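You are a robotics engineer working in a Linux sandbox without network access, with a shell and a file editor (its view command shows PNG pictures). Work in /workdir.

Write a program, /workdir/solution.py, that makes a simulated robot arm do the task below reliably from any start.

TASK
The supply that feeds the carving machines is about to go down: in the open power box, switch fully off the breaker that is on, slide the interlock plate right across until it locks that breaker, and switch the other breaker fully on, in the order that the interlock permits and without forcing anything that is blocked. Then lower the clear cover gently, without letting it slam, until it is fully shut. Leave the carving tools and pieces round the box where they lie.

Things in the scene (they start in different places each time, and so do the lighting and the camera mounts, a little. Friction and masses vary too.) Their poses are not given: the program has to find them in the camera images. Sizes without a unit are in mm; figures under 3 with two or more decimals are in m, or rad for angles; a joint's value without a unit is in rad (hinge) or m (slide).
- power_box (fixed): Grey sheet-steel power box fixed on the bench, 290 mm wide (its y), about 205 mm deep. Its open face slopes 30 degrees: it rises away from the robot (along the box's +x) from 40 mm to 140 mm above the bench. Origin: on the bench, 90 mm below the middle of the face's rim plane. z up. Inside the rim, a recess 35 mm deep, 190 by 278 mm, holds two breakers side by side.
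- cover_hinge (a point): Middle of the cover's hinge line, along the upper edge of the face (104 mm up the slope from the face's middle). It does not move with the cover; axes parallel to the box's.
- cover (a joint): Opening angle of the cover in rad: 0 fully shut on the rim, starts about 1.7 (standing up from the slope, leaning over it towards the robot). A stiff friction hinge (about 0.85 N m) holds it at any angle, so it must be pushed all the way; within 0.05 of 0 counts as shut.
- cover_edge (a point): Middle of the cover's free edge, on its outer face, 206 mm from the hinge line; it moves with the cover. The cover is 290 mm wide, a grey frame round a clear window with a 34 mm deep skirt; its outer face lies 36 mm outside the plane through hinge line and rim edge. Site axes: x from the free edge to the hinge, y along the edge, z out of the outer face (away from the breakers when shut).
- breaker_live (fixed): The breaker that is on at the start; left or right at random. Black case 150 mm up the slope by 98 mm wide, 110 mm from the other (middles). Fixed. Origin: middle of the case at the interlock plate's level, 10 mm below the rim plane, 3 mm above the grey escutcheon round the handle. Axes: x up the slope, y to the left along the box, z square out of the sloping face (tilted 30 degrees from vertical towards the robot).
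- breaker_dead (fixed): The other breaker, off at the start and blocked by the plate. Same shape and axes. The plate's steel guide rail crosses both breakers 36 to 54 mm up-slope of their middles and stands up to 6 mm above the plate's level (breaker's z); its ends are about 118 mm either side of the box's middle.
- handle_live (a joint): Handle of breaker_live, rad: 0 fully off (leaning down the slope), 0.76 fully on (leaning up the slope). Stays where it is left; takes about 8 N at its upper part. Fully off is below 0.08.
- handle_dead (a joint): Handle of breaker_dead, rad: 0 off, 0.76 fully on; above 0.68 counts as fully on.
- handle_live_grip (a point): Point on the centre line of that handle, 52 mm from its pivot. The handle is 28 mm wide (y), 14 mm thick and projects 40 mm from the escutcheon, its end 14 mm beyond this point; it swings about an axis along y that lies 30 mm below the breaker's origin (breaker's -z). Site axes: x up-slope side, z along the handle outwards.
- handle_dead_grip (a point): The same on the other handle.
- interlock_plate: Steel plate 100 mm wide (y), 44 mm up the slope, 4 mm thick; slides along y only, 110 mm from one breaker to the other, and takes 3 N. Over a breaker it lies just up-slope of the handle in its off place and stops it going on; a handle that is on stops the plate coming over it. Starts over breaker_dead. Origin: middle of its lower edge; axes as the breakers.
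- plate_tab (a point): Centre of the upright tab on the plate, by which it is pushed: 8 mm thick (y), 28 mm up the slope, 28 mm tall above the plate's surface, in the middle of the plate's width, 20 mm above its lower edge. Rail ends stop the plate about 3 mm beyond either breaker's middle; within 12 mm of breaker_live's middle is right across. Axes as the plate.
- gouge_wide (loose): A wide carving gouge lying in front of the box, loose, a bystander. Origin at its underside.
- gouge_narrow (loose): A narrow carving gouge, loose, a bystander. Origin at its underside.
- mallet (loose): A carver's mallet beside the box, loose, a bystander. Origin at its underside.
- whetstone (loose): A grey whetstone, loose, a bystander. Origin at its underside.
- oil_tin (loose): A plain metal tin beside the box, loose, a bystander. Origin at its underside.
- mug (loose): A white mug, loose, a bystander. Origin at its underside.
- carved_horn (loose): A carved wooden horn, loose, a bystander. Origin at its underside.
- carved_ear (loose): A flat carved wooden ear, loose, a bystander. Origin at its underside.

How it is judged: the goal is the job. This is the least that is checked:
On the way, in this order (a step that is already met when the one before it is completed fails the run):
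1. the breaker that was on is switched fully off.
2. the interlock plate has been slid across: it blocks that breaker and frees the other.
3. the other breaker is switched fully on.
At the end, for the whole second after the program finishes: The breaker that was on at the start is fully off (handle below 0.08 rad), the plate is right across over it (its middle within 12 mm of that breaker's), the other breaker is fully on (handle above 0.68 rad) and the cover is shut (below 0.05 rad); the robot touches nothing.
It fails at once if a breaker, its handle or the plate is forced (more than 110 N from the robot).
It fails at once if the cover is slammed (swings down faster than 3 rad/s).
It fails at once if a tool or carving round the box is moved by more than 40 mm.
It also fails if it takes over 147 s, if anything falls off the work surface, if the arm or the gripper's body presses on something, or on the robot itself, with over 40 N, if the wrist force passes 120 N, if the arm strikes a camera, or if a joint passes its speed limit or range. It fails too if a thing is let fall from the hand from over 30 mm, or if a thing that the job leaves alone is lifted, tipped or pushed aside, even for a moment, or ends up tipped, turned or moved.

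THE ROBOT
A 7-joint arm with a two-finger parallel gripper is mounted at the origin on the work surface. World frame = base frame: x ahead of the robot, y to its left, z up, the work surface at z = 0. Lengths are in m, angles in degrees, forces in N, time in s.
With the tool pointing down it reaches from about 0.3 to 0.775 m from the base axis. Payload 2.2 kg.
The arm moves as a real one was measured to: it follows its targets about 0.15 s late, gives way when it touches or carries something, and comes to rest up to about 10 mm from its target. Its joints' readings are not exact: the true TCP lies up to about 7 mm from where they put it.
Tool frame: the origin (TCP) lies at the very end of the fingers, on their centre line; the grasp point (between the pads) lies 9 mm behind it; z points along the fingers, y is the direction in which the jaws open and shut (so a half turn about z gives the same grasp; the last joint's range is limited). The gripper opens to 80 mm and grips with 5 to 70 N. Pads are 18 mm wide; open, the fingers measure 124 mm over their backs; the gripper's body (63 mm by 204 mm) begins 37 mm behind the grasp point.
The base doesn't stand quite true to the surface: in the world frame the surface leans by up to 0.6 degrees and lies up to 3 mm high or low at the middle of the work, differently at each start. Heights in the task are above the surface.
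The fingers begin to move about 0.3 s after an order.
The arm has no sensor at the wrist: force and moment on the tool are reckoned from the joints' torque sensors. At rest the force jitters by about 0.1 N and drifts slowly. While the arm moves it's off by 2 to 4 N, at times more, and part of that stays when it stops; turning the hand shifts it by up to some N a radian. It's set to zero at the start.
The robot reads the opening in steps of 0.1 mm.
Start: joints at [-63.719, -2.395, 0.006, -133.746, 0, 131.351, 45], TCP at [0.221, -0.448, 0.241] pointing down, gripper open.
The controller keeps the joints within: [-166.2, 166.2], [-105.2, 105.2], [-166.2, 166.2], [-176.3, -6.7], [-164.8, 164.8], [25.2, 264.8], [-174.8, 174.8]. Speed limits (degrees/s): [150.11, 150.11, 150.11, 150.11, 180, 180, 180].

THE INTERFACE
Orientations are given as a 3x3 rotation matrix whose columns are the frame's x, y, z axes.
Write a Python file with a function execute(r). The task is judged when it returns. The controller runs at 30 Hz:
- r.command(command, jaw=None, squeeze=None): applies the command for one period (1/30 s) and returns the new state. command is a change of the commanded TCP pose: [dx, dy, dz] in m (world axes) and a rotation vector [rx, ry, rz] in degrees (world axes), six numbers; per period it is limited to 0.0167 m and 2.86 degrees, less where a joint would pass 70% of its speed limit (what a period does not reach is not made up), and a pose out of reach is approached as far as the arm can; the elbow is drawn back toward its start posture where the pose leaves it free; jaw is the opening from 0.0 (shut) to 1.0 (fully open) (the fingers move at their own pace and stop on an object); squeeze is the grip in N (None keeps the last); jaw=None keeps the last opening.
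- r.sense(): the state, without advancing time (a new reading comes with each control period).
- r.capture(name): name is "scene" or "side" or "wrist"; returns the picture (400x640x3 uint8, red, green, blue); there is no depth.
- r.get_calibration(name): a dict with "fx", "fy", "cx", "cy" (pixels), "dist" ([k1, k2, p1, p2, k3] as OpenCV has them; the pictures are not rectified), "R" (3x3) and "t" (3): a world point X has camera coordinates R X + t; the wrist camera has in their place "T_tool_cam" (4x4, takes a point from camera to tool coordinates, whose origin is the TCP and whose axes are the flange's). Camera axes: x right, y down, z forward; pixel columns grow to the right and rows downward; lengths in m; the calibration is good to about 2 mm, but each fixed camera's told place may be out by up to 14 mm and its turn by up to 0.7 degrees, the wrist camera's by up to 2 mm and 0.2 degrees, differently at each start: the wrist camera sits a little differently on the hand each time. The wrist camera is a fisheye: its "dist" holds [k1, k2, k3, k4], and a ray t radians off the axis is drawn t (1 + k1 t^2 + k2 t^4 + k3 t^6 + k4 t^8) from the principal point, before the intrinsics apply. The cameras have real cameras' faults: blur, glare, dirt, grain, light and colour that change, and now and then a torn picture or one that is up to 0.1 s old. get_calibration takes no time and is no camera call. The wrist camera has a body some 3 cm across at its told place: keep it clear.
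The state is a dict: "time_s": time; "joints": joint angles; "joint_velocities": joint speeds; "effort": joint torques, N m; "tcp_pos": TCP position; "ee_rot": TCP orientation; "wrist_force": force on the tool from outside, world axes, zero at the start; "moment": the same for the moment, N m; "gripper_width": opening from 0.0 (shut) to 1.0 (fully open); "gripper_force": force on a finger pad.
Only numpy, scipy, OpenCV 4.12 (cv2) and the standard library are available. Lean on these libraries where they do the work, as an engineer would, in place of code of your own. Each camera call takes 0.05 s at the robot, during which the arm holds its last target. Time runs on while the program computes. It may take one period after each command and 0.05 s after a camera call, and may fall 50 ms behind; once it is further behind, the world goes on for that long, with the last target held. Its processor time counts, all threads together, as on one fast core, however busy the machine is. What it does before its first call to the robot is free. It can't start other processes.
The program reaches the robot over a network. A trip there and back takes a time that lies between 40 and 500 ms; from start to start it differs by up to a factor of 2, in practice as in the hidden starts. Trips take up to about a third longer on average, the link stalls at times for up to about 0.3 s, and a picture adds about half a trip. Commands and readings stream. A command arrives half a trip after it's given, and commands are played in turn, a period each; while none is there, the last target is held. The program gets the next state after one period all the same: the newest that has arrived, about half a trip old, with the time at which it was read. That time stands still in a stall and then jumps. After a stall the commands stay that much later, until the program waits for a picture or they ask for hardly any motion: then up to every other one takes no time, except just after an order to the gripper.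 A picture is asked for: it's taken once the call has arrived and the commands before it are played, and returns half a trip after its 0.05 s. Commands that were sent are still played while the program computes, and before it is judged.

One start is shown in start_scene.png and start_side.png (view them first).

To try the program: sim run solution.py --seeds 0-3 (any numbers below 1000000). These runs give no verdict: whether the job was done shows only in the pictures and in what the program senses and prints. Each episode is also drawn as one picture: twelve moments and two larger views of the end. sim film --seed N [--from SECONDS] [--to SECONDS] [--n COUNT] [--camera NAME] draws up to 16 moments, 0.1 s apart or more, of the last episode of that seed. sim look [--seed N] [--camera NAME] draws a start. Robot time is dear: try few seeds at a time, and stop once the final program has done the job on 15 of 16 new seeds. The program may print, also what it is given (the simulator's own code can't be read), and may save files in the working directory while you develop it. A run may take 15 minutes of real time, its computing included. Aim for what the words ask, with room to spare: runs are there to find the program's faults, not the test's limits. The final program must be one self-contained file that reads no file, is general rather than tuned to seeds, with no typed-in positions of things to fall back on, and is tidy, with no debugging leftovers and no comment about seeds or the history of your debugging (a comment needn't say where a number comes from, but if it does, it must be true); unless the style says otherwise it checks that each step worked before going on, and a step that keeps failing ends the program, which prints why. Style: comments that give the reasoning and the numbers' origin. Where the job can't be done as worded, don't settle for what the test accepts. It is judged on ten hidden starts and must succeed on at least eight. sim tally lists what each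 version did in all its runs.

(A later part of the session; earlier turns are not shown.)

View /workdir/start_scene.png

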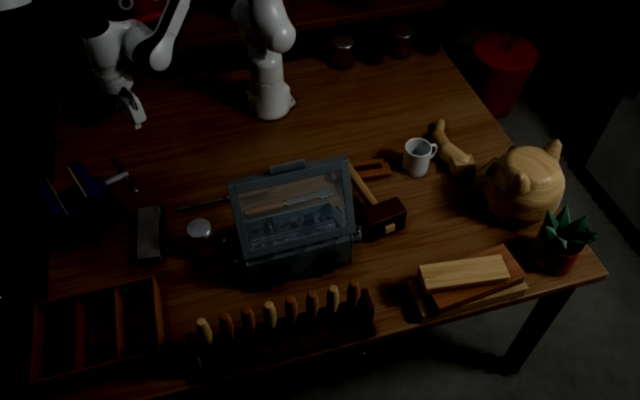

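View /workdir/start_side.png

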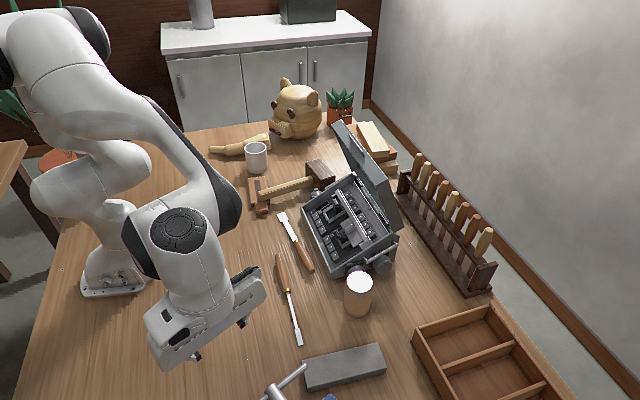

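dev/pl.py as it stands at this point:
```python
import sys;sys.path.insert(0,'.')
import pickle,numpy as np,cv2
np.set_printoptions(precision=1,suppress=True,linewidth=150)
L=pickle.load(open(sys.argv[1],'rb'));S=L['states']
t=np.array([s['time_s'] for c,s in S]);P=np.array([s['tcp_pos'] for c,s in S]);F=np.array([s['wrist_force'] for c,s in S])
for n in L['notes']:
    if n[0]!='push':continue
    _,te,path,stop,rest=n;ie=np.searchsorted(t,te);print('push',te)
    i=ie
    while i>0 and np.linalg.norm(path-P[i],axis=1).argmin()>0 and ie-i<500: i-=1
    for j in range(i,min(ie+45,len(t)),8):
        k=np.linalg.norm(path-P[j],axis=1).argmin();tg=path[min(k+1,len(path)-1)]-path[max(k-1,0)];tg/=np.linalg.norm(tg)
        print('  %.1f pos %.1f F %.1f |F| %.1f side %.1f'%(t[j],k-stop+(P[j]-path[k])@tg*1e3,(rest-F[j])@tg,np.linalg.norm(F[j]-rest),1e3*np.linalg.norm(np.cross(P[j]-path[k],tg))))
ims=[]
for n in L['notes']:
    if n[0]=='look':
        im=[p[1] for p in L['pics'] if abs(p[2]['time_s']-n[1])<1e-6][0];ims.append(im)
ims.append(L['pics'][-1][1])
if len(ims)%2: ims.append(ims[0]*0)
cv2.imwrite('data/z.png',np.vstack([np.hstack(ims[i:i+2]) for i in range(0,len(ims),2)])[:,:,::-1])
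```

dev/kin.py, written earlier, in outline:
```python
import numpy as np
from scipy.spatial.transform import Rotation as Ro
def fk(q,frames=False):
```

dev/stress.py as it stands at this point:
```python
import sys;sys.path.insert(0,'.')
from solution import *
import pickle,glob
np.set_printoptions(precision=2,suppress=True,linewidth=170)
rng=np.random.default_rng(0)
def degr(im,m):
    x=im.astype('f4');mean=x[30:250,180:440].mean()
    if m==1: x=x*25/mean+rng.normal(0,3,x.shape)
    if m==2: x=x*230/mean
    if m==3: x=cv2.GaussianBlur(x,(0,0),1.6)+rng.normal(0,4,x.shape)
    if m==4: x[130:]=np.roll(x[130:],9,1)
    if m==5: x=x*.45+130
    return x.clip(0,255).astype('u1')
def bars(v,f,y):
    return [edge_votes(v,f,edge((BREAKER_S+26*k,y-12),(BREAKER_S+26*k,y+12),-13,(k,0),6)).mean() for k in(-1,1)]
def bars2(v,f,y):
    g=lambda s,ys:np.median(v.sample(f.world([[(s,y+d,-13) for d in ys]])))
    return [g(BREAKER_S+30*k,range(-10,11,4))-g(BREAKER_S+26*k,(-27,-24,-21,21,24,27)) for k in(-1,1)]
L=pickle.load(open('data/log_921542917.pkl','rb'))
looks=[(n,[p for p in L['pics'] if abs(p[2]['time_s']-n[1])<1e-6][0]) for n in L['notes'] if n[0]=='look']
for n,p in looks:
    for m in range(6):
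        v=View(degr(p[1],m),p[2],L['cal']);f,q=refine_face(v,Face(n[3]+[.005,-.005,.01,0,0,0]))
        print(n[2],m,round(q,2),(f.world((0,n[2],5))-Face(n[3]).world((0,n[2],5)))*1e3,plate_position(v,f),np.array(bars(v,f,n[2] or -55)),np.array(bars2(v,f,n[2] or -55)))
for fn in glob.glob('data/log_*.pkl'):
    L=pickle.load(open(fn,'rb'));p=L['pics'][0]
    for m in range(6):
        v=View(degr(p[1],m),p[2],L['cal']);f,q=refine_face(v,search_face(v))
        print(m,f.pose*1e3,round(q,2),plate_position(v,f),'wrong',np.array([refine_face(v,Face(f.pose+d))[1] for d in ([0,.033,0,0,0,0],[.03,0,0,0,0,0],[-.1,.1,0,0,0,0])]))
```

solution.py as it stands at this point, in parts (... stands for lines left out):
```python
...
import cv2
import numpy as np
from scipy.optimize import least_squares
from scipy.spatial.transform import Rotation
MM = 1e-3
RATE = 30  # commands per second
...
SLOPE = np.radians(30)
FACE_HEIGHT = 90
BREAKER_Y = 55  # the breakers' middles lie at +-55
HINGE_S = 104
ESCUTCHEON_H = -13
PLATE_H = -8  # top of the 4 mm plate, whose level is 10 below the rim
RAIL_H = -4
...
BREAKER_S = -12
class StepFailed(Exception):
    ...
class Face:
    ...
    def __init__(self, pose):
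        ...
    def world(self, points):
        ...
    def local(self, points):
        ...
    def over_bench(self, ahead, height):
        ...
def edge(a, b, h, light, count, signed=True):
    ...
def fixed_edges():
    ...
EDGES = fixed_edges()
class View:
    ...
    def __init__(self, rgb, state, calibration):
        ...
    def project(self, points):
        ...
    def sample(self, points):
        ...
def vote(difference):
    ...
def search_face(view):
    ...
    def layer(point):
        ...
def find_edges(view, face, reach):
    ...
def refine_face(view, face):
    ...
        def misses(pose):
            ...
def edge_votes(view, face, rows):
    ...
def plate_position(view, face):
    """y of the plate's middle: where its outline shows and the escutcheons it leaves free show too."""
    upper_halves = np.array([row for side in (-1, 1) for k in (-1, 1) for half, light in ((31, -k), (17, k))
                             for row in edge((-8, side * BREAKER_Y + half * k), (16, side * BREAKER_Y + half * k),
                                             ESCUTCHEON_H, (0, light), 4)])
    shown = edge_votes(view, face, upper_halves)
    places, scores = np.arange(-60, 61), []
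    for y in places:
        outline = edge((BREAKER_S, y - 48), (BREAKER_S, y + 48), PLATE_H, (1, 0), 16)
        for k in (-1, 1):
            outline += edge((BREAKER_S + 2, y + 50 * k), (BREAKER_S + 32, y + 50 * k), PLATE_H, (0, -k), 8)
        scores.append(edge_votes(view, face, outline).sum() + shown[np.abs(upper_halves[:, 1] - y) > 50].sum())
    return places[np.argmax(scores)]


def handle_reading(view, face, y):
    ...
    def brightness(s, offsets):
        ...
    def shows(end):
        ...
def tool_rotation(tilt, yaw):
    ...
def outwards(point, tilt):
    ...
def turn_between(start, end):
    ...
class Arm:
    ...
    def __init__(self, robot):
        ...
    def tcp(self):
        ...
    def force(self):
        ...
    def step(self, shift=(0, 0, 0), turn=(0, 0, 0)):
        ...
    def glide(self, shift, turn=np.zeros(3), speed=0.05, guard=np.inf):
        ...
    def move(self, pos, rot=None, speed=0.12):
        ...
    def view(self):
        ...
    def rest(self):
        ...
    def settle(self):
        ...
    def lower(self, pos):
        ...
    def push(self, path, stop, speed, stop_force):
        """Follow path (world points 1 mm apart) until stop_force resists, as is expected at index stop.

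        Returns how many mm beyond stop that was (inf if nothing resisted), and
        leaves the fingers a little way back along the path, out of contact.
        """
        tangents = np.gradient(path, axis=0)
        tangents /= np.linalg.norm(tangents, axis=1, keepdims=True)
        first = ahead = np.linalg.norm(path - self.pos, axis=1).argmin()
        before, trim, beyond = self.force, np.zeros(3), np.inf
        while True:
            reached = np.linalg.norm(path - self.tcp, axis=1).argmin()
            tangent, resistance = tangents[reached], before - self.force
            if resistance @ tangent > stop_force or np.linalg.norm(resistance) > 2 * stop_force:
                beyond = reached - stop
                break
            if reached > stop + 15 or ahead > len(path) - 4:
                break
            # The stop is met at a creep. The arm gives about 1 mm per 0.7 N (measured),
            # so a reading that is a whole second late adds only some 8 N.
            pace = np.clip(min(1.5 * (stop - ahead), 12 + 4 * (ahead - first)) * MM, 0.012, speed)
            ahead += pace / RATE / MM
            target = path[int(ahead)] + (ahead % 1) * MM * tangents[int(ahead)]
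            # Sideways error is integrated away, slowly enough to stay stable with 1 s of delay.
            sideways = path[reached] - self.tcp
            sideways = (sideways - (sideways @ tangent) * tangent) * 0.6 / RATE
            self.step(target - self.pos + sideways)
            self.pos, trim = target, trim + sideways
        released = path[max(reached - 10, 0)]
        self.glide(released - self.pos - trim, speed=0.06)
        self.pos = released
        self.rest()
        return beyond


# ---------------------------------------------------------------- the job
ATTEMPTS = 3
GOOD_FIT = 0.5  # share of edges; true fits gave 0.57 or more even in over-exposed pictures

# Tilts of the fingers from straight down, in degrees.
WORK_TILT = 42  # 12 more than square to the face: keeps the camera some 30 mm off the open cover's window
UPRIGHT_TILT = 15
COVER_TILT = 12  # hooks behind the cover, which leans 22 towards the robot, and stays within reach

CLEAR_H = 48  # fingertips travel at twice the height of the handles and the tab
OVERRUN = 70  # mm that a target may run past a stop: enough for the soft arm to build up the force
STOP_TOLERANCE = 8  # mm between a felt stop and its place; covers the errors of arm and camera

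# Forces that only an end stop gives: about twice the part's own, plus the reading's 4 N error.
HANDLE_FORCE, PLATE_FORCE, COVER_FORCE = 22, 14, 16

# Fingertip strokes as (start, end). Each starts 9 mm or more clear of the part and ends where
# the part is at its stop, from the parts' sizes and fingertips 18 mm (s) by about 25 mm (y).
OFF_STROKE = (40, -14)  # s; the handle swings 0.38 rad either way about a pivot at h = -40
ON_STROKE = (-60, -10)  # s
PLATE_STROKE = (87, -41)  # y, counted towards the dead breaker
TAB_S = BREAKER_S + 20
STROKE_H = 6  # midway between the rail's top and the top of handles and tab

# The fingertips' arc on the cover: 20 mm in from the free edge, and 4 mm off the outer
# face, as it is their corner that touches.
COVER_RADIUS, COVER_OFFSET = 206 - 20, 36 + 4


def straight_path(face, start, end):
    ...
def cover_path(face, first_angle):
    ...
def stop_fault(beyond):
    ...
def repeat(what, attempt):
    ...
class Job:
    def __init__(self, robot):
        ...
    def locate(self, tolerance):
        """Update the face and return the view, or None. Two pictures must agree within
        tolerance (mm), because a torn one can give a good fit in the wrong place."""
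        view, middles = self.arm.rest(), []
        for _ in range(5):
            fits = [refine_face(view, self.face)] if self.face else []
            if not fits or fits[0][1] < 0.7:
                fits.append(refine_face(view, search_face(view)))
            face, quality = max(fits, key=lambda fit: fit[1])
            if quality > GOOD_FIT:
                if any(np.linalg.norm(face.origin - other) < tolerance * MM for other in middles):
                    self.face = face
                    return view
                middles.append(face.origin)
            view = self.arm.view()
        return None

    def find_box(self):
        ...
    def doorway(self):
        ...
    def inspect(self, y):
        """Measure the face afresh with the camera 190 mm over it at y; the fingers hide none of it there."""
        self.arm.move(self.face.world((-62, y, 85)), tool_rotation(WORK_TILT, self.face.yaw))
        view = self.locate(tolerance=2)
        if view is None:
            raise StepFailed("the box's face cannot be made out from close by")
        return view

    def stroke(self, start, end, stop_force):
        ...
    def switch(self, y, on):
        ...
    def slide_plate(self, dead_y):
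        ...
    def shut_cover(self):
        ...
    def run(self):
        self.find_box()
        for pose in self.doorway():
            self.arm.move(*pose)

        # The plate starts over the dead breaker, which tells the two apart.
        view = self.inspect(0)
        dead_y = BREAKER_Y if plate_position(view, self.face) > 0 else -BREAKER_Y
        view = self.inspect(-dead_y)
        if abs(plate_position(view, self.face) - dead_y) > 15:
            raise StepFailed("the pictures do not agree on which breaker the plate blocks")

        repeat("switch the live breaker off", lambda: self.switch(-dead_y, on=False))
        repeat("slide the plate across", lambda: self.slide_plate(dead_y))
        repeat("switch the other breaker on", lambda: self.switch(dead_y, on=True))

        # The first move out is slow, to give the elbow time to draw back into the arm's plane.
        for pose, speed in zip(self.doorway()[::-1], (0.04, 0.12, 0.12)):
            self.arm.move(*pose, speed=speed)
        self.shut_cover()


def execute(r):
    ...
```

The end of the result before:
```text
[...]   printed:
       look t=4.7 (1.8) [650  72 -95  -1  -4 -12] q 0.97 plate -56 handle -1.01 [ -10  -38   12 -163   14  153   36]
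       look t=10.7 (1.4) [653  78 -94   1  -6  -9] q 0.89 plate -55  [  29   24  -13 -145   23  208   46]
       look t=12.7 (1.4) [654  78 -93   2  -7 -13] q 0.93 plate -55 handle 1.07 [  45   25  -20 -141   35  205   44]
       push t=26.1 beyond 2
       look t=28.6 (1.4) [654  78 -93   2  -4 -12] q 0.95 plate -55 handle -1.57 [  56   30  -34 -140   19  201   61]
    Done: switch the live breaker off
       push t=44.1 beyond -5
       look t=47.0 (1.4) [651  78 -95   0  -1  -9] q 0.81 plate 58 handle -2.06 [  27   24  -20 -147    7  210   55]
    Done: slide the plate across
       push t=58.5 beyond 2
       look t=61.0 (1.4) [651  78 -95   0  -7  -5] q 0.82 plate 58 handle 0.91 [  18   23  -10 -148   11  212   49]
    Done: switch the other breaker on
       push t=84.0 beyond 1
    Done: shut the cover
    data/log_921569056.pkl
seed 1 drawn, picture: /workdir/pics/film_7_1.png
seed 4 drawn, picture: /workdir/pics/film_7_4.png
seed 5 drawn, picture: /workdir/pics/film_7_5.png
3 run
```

```bash
cd /workdir; python3 dev/pl.py data/log_921569056.pkl | sed -n '/push 44/,/push 58/p'; cp data/z.png data/z5.png; python3 dev/pl.py data/log_921569577.pkl >/dev/null
```

View /workdir/data/z.png

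View /workdir/data/z5.png

```text
push 44.1333
  36.5 pos -127.7 F 0.1 |F| 1.5 side 1.1
  36.7 pos -122.0 F 1.7 |F| 2.0 side 1.6
  37.0 pos -117.4 F 4.9 |F| 5.1 side 1.8
  37.2 pos -108.6 F 4.5 |F| 4.5 side 2.1
  37.5 pos -100.5 F 5.8 |F| 6.4 side 2.4
  37.8 pos -92.7 F 3.7 |F| 4.7 side 2.7
  38.0 pos -84.8 F 2.6 |F| 4.4 side 3.0
  38.3 pos -76.7 F 4.4 |F| 4.8 side 3.0
  38.6 pos -69.4 F 5.0 |F| 5.8 side 2.9
  38.9 pos -61.2 F 5.2 |F| 6.2 side 2.8
  39.1 pos -53.7 F 4.6 |F| 6.0 side 2.8
  39.4 pos -45.7 F 3.8 |F| 4.7 side 2.8
  39.7 pos -38.1 F 5.2 |F| 5.9 side 2.7
  39.9 pos -30.3 F 4.5 |F| 5.3 side 2.6
  40.2 pos -22.5 F 4.3 |F| 5.7 side 2.3
  40.5 pos -16.5 F 4.8 |F| 5.9 side 2.2
  40.7 pos -13.0 F 4.2 |F| 5.5 side 2.0
  41.0 pos -10.0 F 4.9 |F| 6.5 side 1.8
  41.3 pos -6.7 F 3.4 |F| 5.8 side 1.5
  41.5 pos -5.4 F 5.7 |F| 7.3 side 1.4
  41.8 pos -5.2 F 7.0 |F| 8.5 side 1.4
  42.0 pos -5.1 F 9.0 |F| 10.2 side 1.4
  42.3 pos -5.0 F 11.6 |F| 12.6 side 1.3
  42.6 pos -5.0 F 13.8 |F| 14.7 side 1.3
  42.9 pos -4.9 F 15.6 |F| 16.5 side 1.3
  43.1 pos -5.0 F 14.4 |F| 15.2 side 1.3
  43.4 pos -6.5 F 0.4 |F| 0.8 side 1.3
  43.6 pos -20.2 F 0.2 |F| 0.3 side 4.8
  44.4 pos -17.6 F 1.6 |F| 1.6 side 5.3
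  44.7 pos -17.4 F 0.6 |F| 2.4 side 5.0
  44.9 pos -14.3 F -1.2 |F| 2.2 side 20.6
  45.2 pos -14.7 F -1.3 |F| 2.5 side 36.5
  45.5 pos -38.3 F -1.2 |F| 1.2 side 40.9
push 58.55
```

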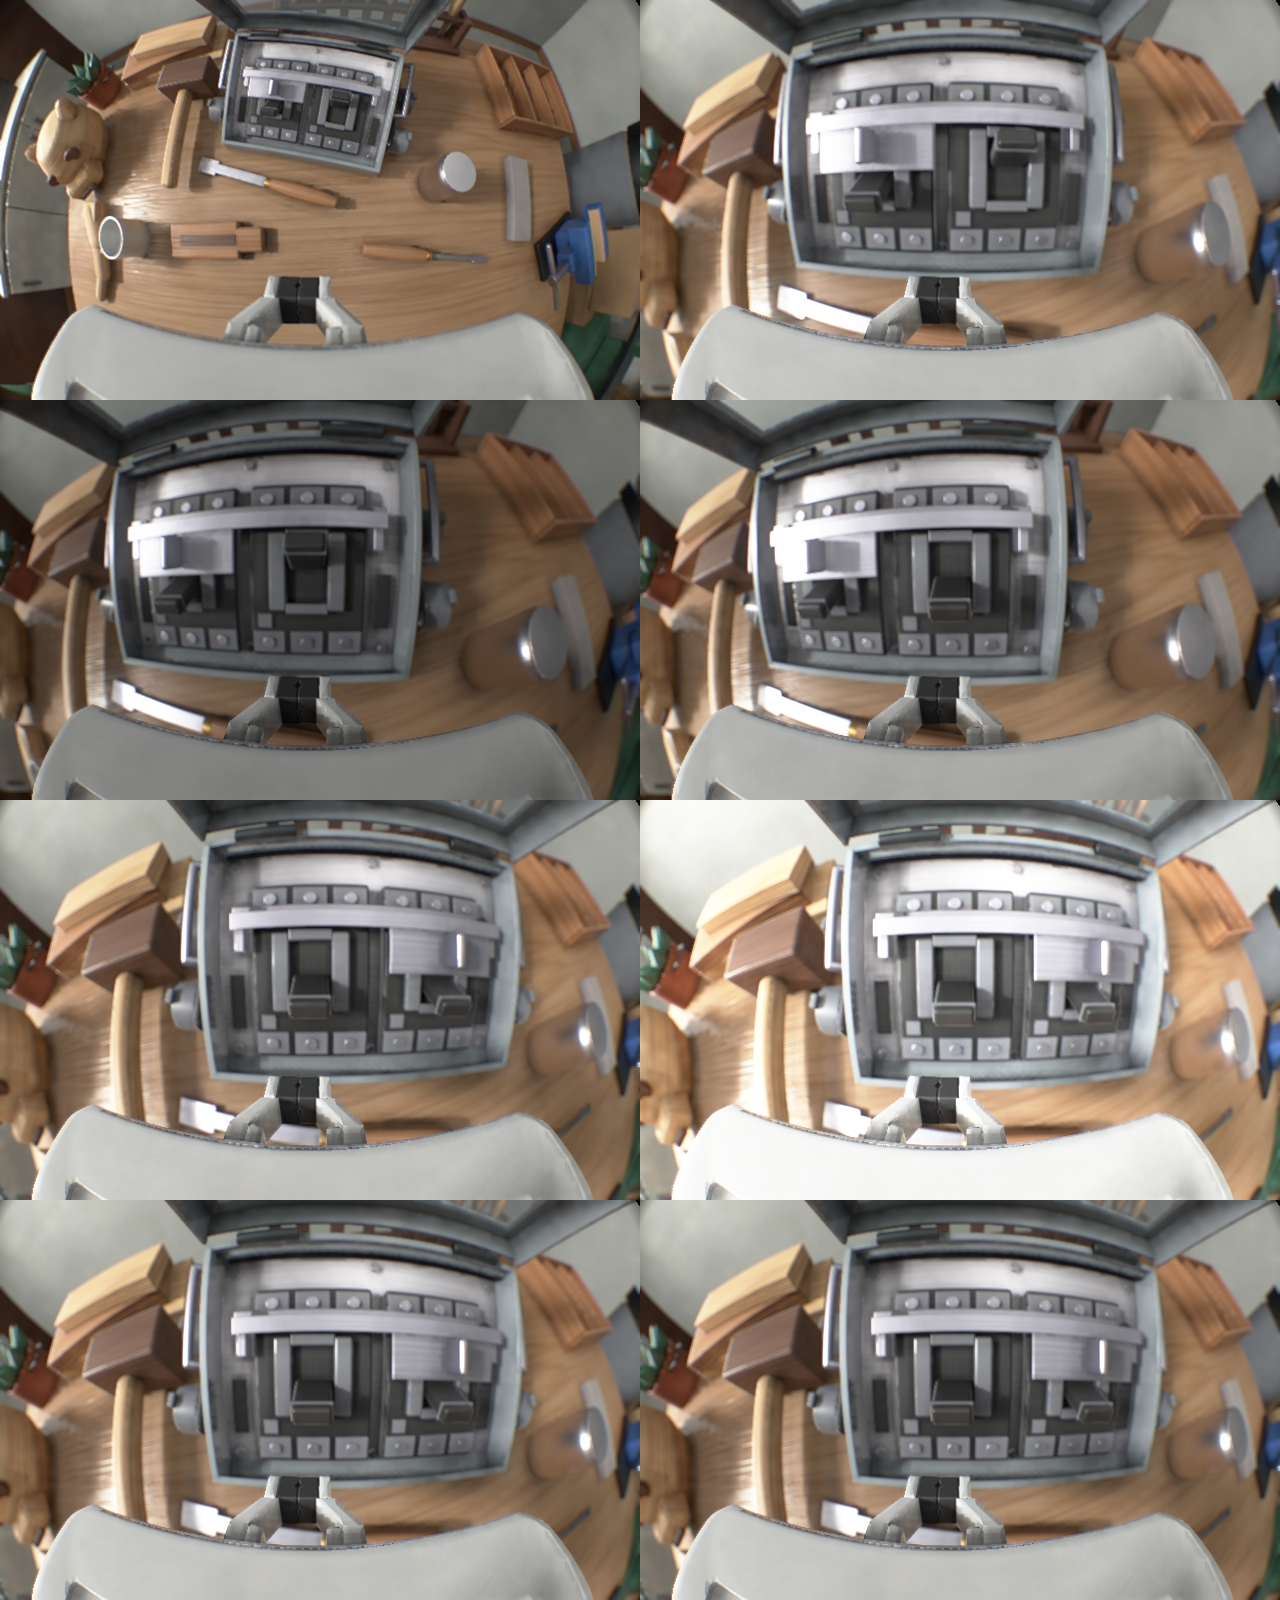

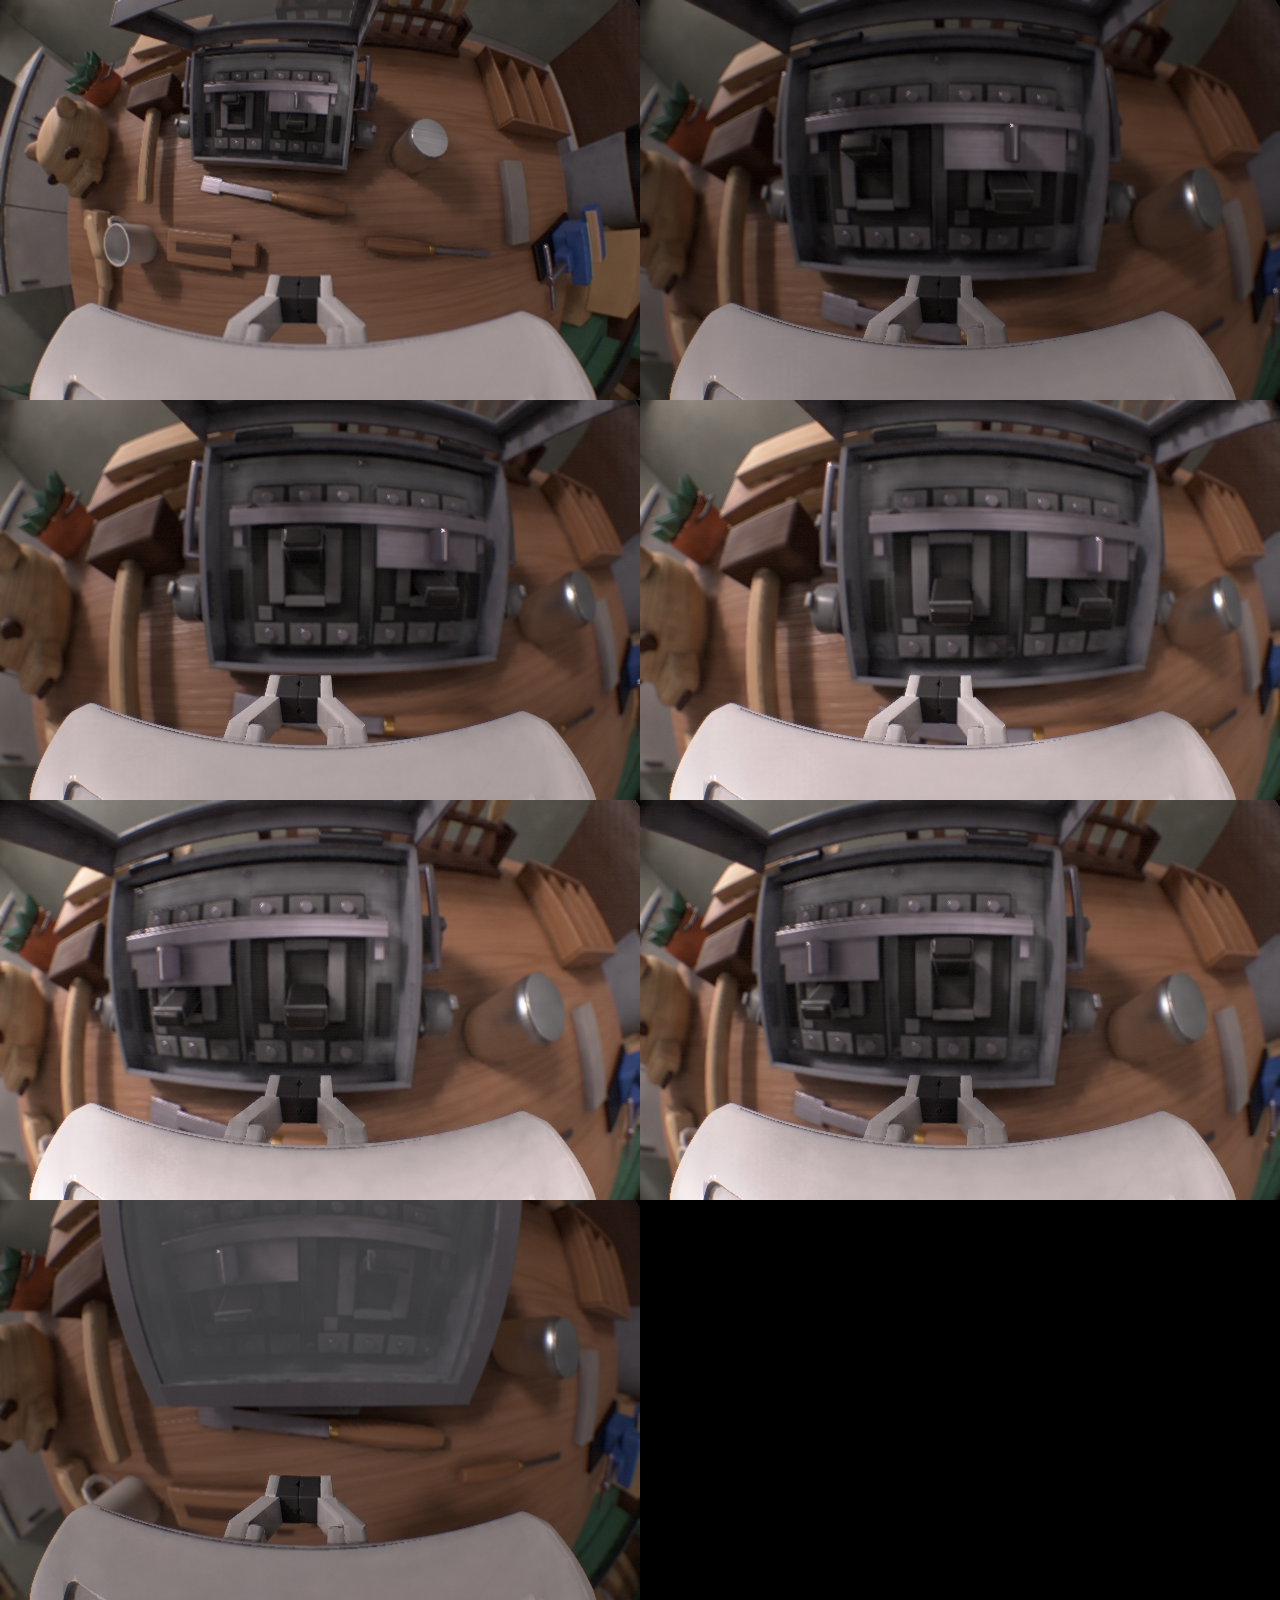

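```bash
cd /workdir; cat > dev/plate.py <<'E'
import sys;sys.path.insert(0,'.')
from solution import *
import pickle,glob
exec(open('dev/stress.py').read().split("def bars(")[0].split("import pickle,glob")[1])
def scores(view,face,n_low,n_side,wesc):
    up = np.array([row for side in (-1, 1) for k in (-1, 1) for half, light in ((31, -k), (17, k))
                             for row in edge((-8, side * BREAKER_Y + half * k), (16, side * BREAKER_Y + half * k),ESCUTCHEON_H, (0, light), 4)])
    shown=edge_votes(view,face,up)
    ys=np.arange(-110,111)
    low=edge_votes(view,face,[[BREAKER_S,y,PLATE_H,1,0,0,1] for y in ys])
    side=edge_votes(view,face,[[BREAKER_S+s,y,PLATE_H,0,1,0,1] for y in ys for s in range(3,32,4)]).reshape(len(ys),-1).mean(1)
    out=[]
    for y in range(-60,61):
        i=y+110
        out.append([low[i-49:i+50].mean(),side[i-50],-side[i+50],shown[np.abs(up[:,1]-y)>50].sum()/16])
    return np.array(out)
D=[]
for fn in glob.glob('data/log_*.pkl'):
    L=pickle.load(open(fn,'rb'));npush=0;s0=None
    for n in L['notes']:
        if n[0]=='push': npush+=1;continue
        p=[p for p in L['pics'] if abs(p[2]['time_s']-n[1])<1e-6][-1];f=Face(n[3])
        if s0 is None: s0=np.sign(plate_position(View(p[1],p[2],L['cal']),f))
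        for m in (0,1,2,3,5):
            D.append((scores(View(degr(p[1],m),p[2],L['cal']),f,0,0,0),55*s0 if npush<2 else -58*s0,m))
Y=np.arange(-60,61)
for w in ([16,8,8,16],[50,8,8,16],[50,4,4,0],[100,8,8,0],[100,4,4,16],[100,0,0,0],[100,8,8,16]):
    mg=[];er=[]
    for S,t,m in D:
        s=S@w/ w[0];near=abs(Y-t)<=7;mg.append(s[near].max()-s[abs(Y)<45].max());er.append(abs(Y[s.argmax()]-t))
    print(w,len(D),np.sort(mg)[:6].round(3).tolist(),np.sort(er)[-6:])
E
python3 dev/plate.py
```

```text
[16, 8, 8, 16] 120 [-0.085, -0.043, -0.039, -0.038, -0.037, -0.022] [28 28 28 28 28 28]
[50, 8, 8, 16] 120 [0.061, 0.098, 0.121, 0.136, 0.138, 0.139] [2 2 2 2 3 3]
[50, 4, 4, 0] 120 [0.051, 0.084, 0.092, 0.093, 0.1, 0.101] [2 2 2 2 3 3]
[100, 8, 8, 0] 120 [0.051, 0.084, 0.092, 0.093, 0.1, 0.101] [2 2 2 2 3 3]
[100, 4, 4, 16] 120 [0.045, 0.068, 0.069, 0.069, 0.076, 0.077] [2 2 2 2 3 3]
[100, 0, 0, 0] 120 [0.03, 0.038, 0.039, 0.04, 0.046, 0.047] [5 5 5 5 5 5]
[100, 8, 8, 16] 120 [0.051, 0.084, 0.092, 0.093, 0.1, 0.101] [2 2 2 2 3 3]
```

```bash
cd /workdir; cat > dev/clear.py <<'E'
import sys;sys.path.insert(0,'.');sys.path.insert(0,'dev')
from solution import *
from kin import fk
import pickle
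np.set_printoptions(precision=0,suppress=True,linewidth=170)
def looks(fn):
    L=pickle.load(open(fn,'rb'));o=[]
    for n in L['notes']:
        if n[0]=='look':
            p=[p for p in L['pics'] if abs(p[2]['time_s']-n[1])<1e-6][0];o.append((View(p[1],p[2],L['cal']),Face(n[3])))
    return L,o
def tri(o,obs):
    r=least_squares(lambda X:np.concatenate([o[i][0].project(X[None])[0]-px for i,px in obs]),[.55,-.1,.1]);f=o[1][1];d=r.x-f.origin
    c,s=np.cos(f.yaw),np.sin(f.yaw);print(r.x*1e3,'box frame',np.array([c*d[0]+s*d[1],-s*d[0]+c*d[1]])*1e3,r.fun)
L,o=looks('data/log_921569056.pkl');tri(o,[(0,(428,135)),(1,(560,197)),(2,(578,194)),(4,(545,206))])
L,o=looks('data/log_921569577.pkl');tri(o,[(0,(457,172)),(1,(572,232)),(2,(547,243)),(4,(591,227))])
L,o=looks('data/log_921542917.pkl');tri(o,[(0,(570,246)),(1,(543,257)),(2,(552,256)),(3,(589,246))]);tri(o,[(0,(46,315)),(1,(34,310))])
SP=[(4,(0,.05,0),.05),(4,(0,.085,0),.045),(4,(0,0,-.22),.06),(4,(0,.1,-.08),.03),(5,(0,0,0),.055),(5,(.08,.035,0),.052),(5,(.08,-.01,0),.05),(6,(0,0,.07),.05),(6,(.04,.06,.085),.025)]
for fn in ['data/log_921569336.pkl','data/log_921569056.pkl','data/log_921569577.pkl']:
    L,o=looks(fn);best=np.full((len(SP),3),9.)
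    for c,s in L['states'][::5]:
        T,J,Ts=fk(np.radians(s['joints']),True)
        for i,(k,p,r) in enumerate(SP):
            w=(Ts[k]@np.r_[p,1])[:3]-[0,0,r]
            if w[2]<best[i,2]:best[i]=w
    print((best*1e3).round().astype(int).tolist())
E
python3 dev/clear.py; for f in data/log_921569336.pkl data/log_921569056.pkl; do python3 dev/pl.py $f | awk '/push/{n++} n==4' | head -9; done
sim film --seed 1 --from 18 --to 66 --n 12 --camera side; for s in 20 21 22 23 24 25 26 27 28 29 30 31; do sim look --seed $s --camera side; done | tail -1; ls pics
```

```text
[ 591. -198.   98.] box frame [ -35. -280.] [ 0.  1.  3. -0.  1.  3. -3. -3.]
[ 531. -243.  105.] box frame [ -76. -273.] [ 1. -1.  0.  2. -1. -4.  1.  4.]
[ 547. -214.   77.] box frame [ -91. -301.] [ 1.  2.  4. -1. -3.  4. -3. -5.]
[298. 718. -73.] box frame [-271.  647.] [-0.  1.  0. -1.]
[[377, -2, 137], [378, 32, 149], [339, -193, 322], [364, 30, 245], [377, -51, 121], [416, -68, 200], [445, -61, 168], [489, -52, 128], [506, -121, 133]]
[[377, 84, 118], [377, 119, 120], [351, 162, 330], [387, 237, 209], [378, 35, 118], [415, 43, 200], [445, 40, 168], [491, 37, 129], [484, -33, 133]]
[[425, 43, 130], [429, 78, 133], [369, 16, 337], [438, 179, 219], [418, -7, 129], [451, -5, 213], [482, -11, 183], [529, -20, 146], [516, -89, 151]]
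push 91.0167
  75.5 pos -366.6 F -2.2 |F| 2.3 side 68.0
  76.5 pos -364.4 F -1.4 |F| 2.2 side 68.2
  76.7 pos -364.5 F -1.0 |F| 1.9 side 68.2
  77.0 pos -364.5 F -1.0 |F| 1.8 side 68.2
  77.3 pos -364.9 F -1.0 |F| 1.0 side 64.4
  77.5 pos -365.0 F -1.7 |F| 2.0 side 55.7
  77.8 pos -363.8 F -1.2 |F| 1.9 side 41.0
  78.1 pos -364.5 F -1.6 |F| 2.3 side 26.5
push 84.05
  65.5 pos -128.3 F -5.6 |F| 5.7 side 63.5
  65.8 pos -166.7 F -3.3 |F| 3.4 side 77.1
  66.0 pos -204.3 F -2.3 |F| 2.6 side 111.2
  66.3 pos -224.2 F -2.0 |F| 3.2 side 137.3
  66.6 pos -228.5 F -3.5 |F| 3.6 side 144.4
  66.8 pos -233.4 F -5.6 |F| 5.7 side 138.9
  67.1 pos -251.6 F -3.5 |F| 3.5 side 117.1
  67.4 pos -277.7 F -3.0 |F| 3.4 side 94.9
picture: /workdir/pics/part_0_1.png
picture: /workdir/pics/look_16.png
film_1_2.png
film_3_0.png
film_3_1.png
film_4_3.png
film_7_1.png
film_7_4.png
film_7_5.png
look_1.png
look_10.png
look_11.png
look_12.png
look_13.png
look_14.png
look_15.png
look_16.png
look_2.png
look_3.png
look_4.png
look_5.png
look_6.png
look_7.png
look_8.png
look_9.png
part_0_1.png
```

```bash
cd /workdir; python3 -c "
import cv2,numpy as np
I=[cv2.imread('pics/look_%d.png'%i)[60:380,170:510] for i in range(5,17)]
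cv2.imwrite('data/z.png',np.vstack([np.hstack(I[i:i+4]) for i in (0,4,8)]))"
```

View /workdir/data/z.png

View /workdir/pics/part_0_1.png

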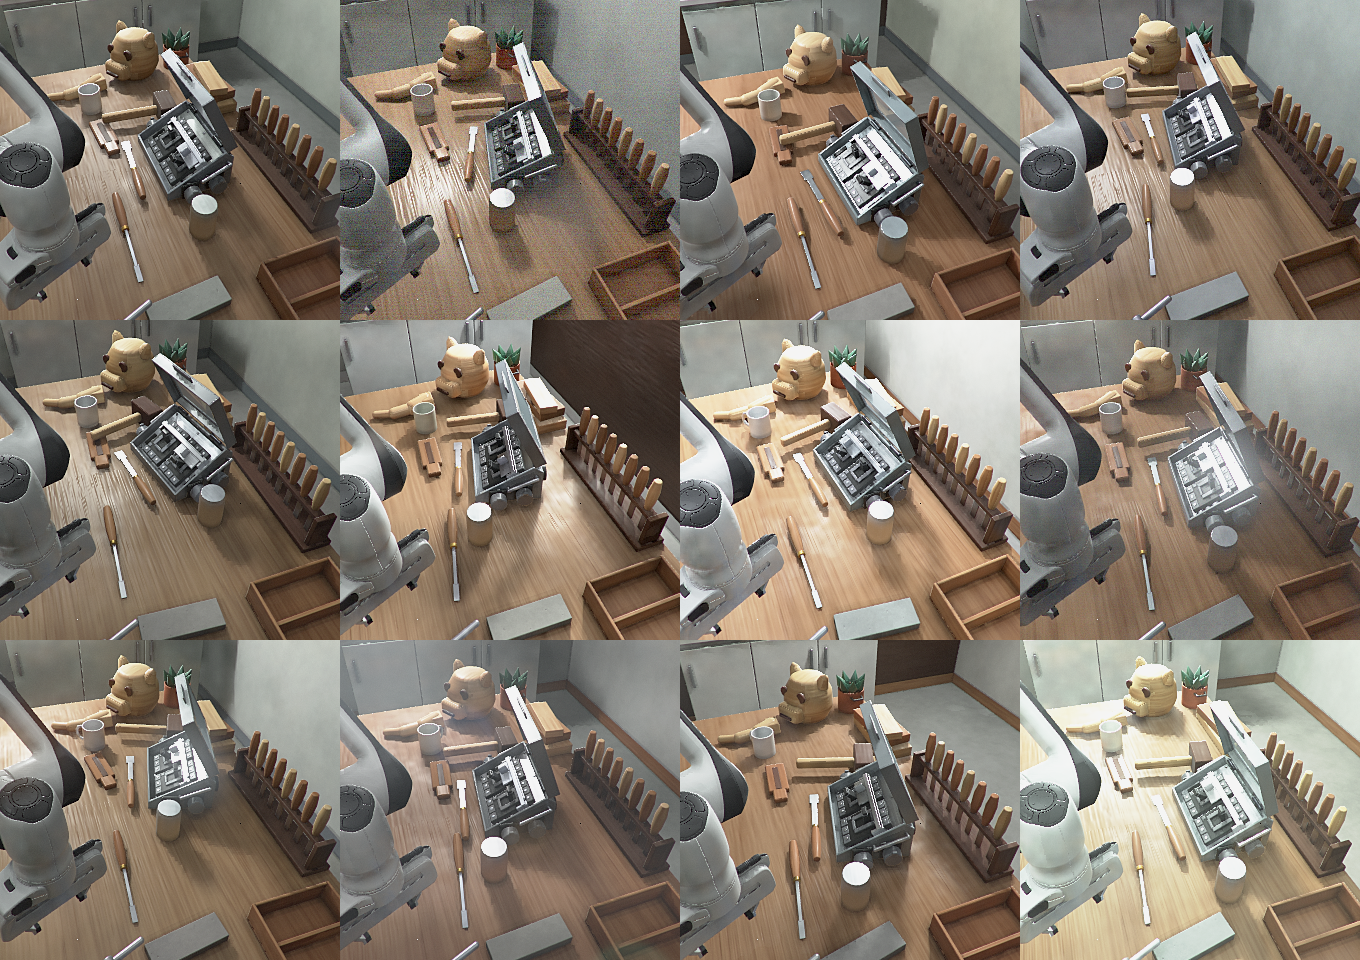

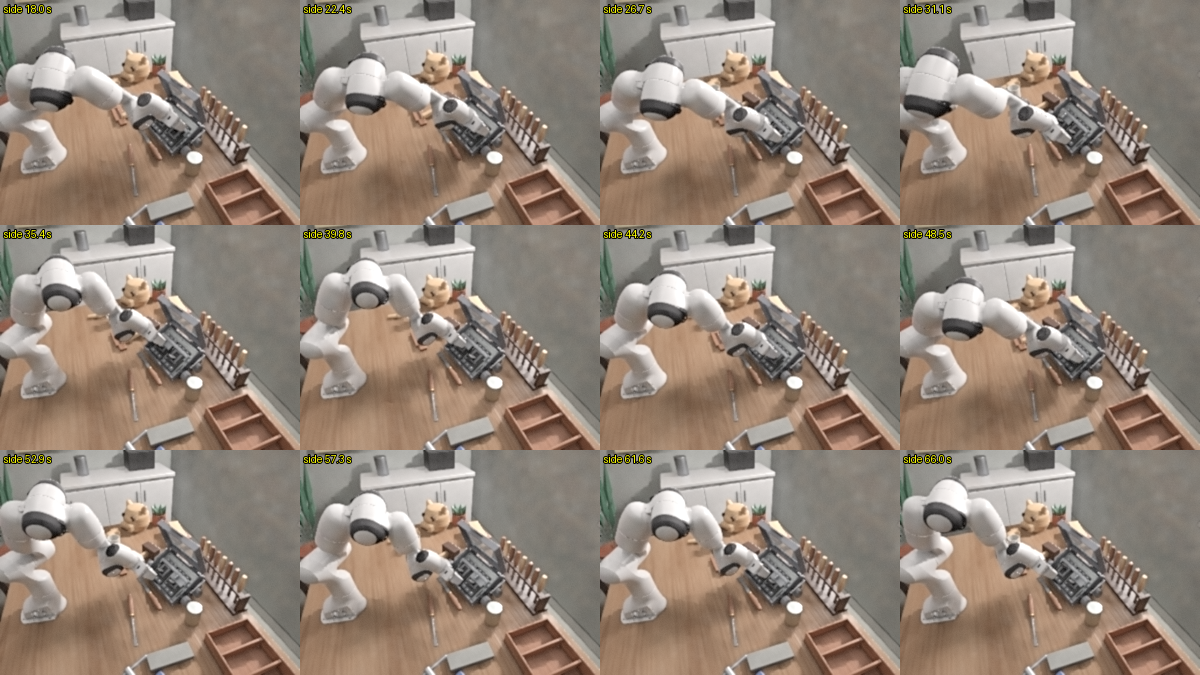

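```bash
cd /workdir; python3 - <<'E'
s=open('solution.py').read()
def rep(a,b):
    global s
    assert s.count(a)==1,a
    s=s.replace(a,b)
rep('''        outline = edge((BREAKER_S, y - 48), (BREAKER_S, y + 48), PLATE_H, (1, 0), 16)
''','''        # The lower edge weighs most: nothing else runs along it, while the tab can pass for a side edge.
        outline = edge((BREAKER_S, y - 50), (BREAKER_S, y + 50), PLATE_H, (1, 0), 50)
''')
rep("STOP_TOLERANCE = 8  # mm between a felt stop and its place; covers the errors of arm and camera","STOP_TOLERANCE = 10  # mm between a felt stop and its place: the arm's 7 plus the camera's 2, rounded up")
rep('''# The stop is met at a creep. The arm gives about 1 mm per 0.7 N (measured),
            # so a reading that is a whole second late adds only some 8 N.''','''# The stop is met at a creep of 12 mm/s. The arm's stiffness is about 1 N/mm
            # or less (measured), so a reading a whole second late adds only some 12 N.''')
rep("about twice the part's own, plus the reading's 4 N error","over twice the part's own (8, 3, 4.6 N) plus the reading's 4 N error")
rep("# midway between","# about midway between")
rep("the fingers hide none of it there","the fingers hide little of it there")
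rep("GOOD_FIT = 0.5  # share of edges; true fits gave 0.57 or more even in over-exposed pictures","GOOD_FIT = 0.5  # share of edges found; over-exposure can wash out about 40% of them")
rep("if abs(plate_position(view, self.face) - dead_y) > 15:","if plate_position(view, self.face) * dead_y <= 0:")
rep('''        released = path[max(reached - 10, 0)]
''','''        print(f"Push ended {reached - stop:+d} mm from the expected stop at {np.linalg.norm(resistance):.0f} N")
        released = path[max(reached - 10, 0)]
''')
rep("            if not fits or fits[0][1] < 0.7:\n","            if not fits or fits[0][1] < 0.75:  # a fit one pad off can still match this many edges\n")
rep("        self.glide(released - self.pos - trim, speed=0.06)\n","        self.glide(released - self.pos - trim, speed=0.06)  # the trim only offset the contact's drag\n")
open('solution.py','w').write(s)
E
sim run solution.py --seeds 100-103
```

```text
seed 100: ran (95.88 s, 1.63 s of it while the program computed)
  peaks (forces smoothed over 0.04 s; joint_speed as a share of its limit): {'wrist_N': 30.77, 'joint_speed': 0.42}
  printed:
    Push ended -3 mm from the expected stop at 23 N
    Done: switch the live breaker off
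    Push ended +0 mm from the expected stop at 14 N
    Done: slide the plate across
    Push ended +4 mm from the expected stop at 25 N
    Done: switch the other breaker on
    Push ended +1 mm from the expected stop at 18 N
    Done: shut the cover
seed 101: ran (90.25 s, 1.04 s of it while the program computed)
  peaks (forces smoothed over 0.04 s; joint_speed as a share of its limit): {'wrist_N': 29.38, 'joint_speed': 0.34}
  printed:
    Push ended -2 mm from the expected stop at 24 N
    Done: switch the live breaker off
    Push ended +2 mm from the expected stop at 15 N
    Done: slide the plate across
    Push ended +4 mm from the expected stop at 25 N
    Done: switch the other breaker on
    Push ended +2 mm from the expected stop at 17 N
    Done: shut the cover
seed 102: ran (100.42 s, 1.08 s of it while the program computed)
  peaks (forces smoothed over 0.04 s; joint_speed as a share of its limit): {'wrist_N': 29.51, 'joint_speed': 0.4}
  printed:
    Push ended +0 mm from the expected stop at 23 N
    Done: switch the live breaker off
    Push ended +0 mm from the expected stop at 14 N
    Done: slide the plate across
    Push ended +1 mm from the expected stop at 25 N
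    Done: switch the other breaker on
    Push ended +0 mm from the expected stop at 17 N
    Done: shut the cover
seed 103: ran (91.2 s, 1.04 s of it while the program computed)
  peaks (forces smoothed over 0.04 s; joint_speed as a share of its limit): {'wrist_N': 29.88, 'joint_speed': 0.33}
  printed:
    Push ended -1 mm from the expected stop at 24 N
    Done: switch the live breaker off
    Push ended +0 mm from the expected stop at 17 N
    Done: slide the plate across
    Push ended +3 mm from the expected stop at 28 N
    Done: switch the other breaker on
    Push ended +2 mm from the expected stop at 17 N
    Done: shut the cover
seed 100 drawn, picture: /workdir/pics/film_11_100.png
seed 101 drawn, picture: /workdir/pics/film_11_101.png
seed 102 drawn, picture: /workdir/pics/film_11_102.png
seed 103 drawn, picture: /workdir/pics/film_11_103.png
4 run
```

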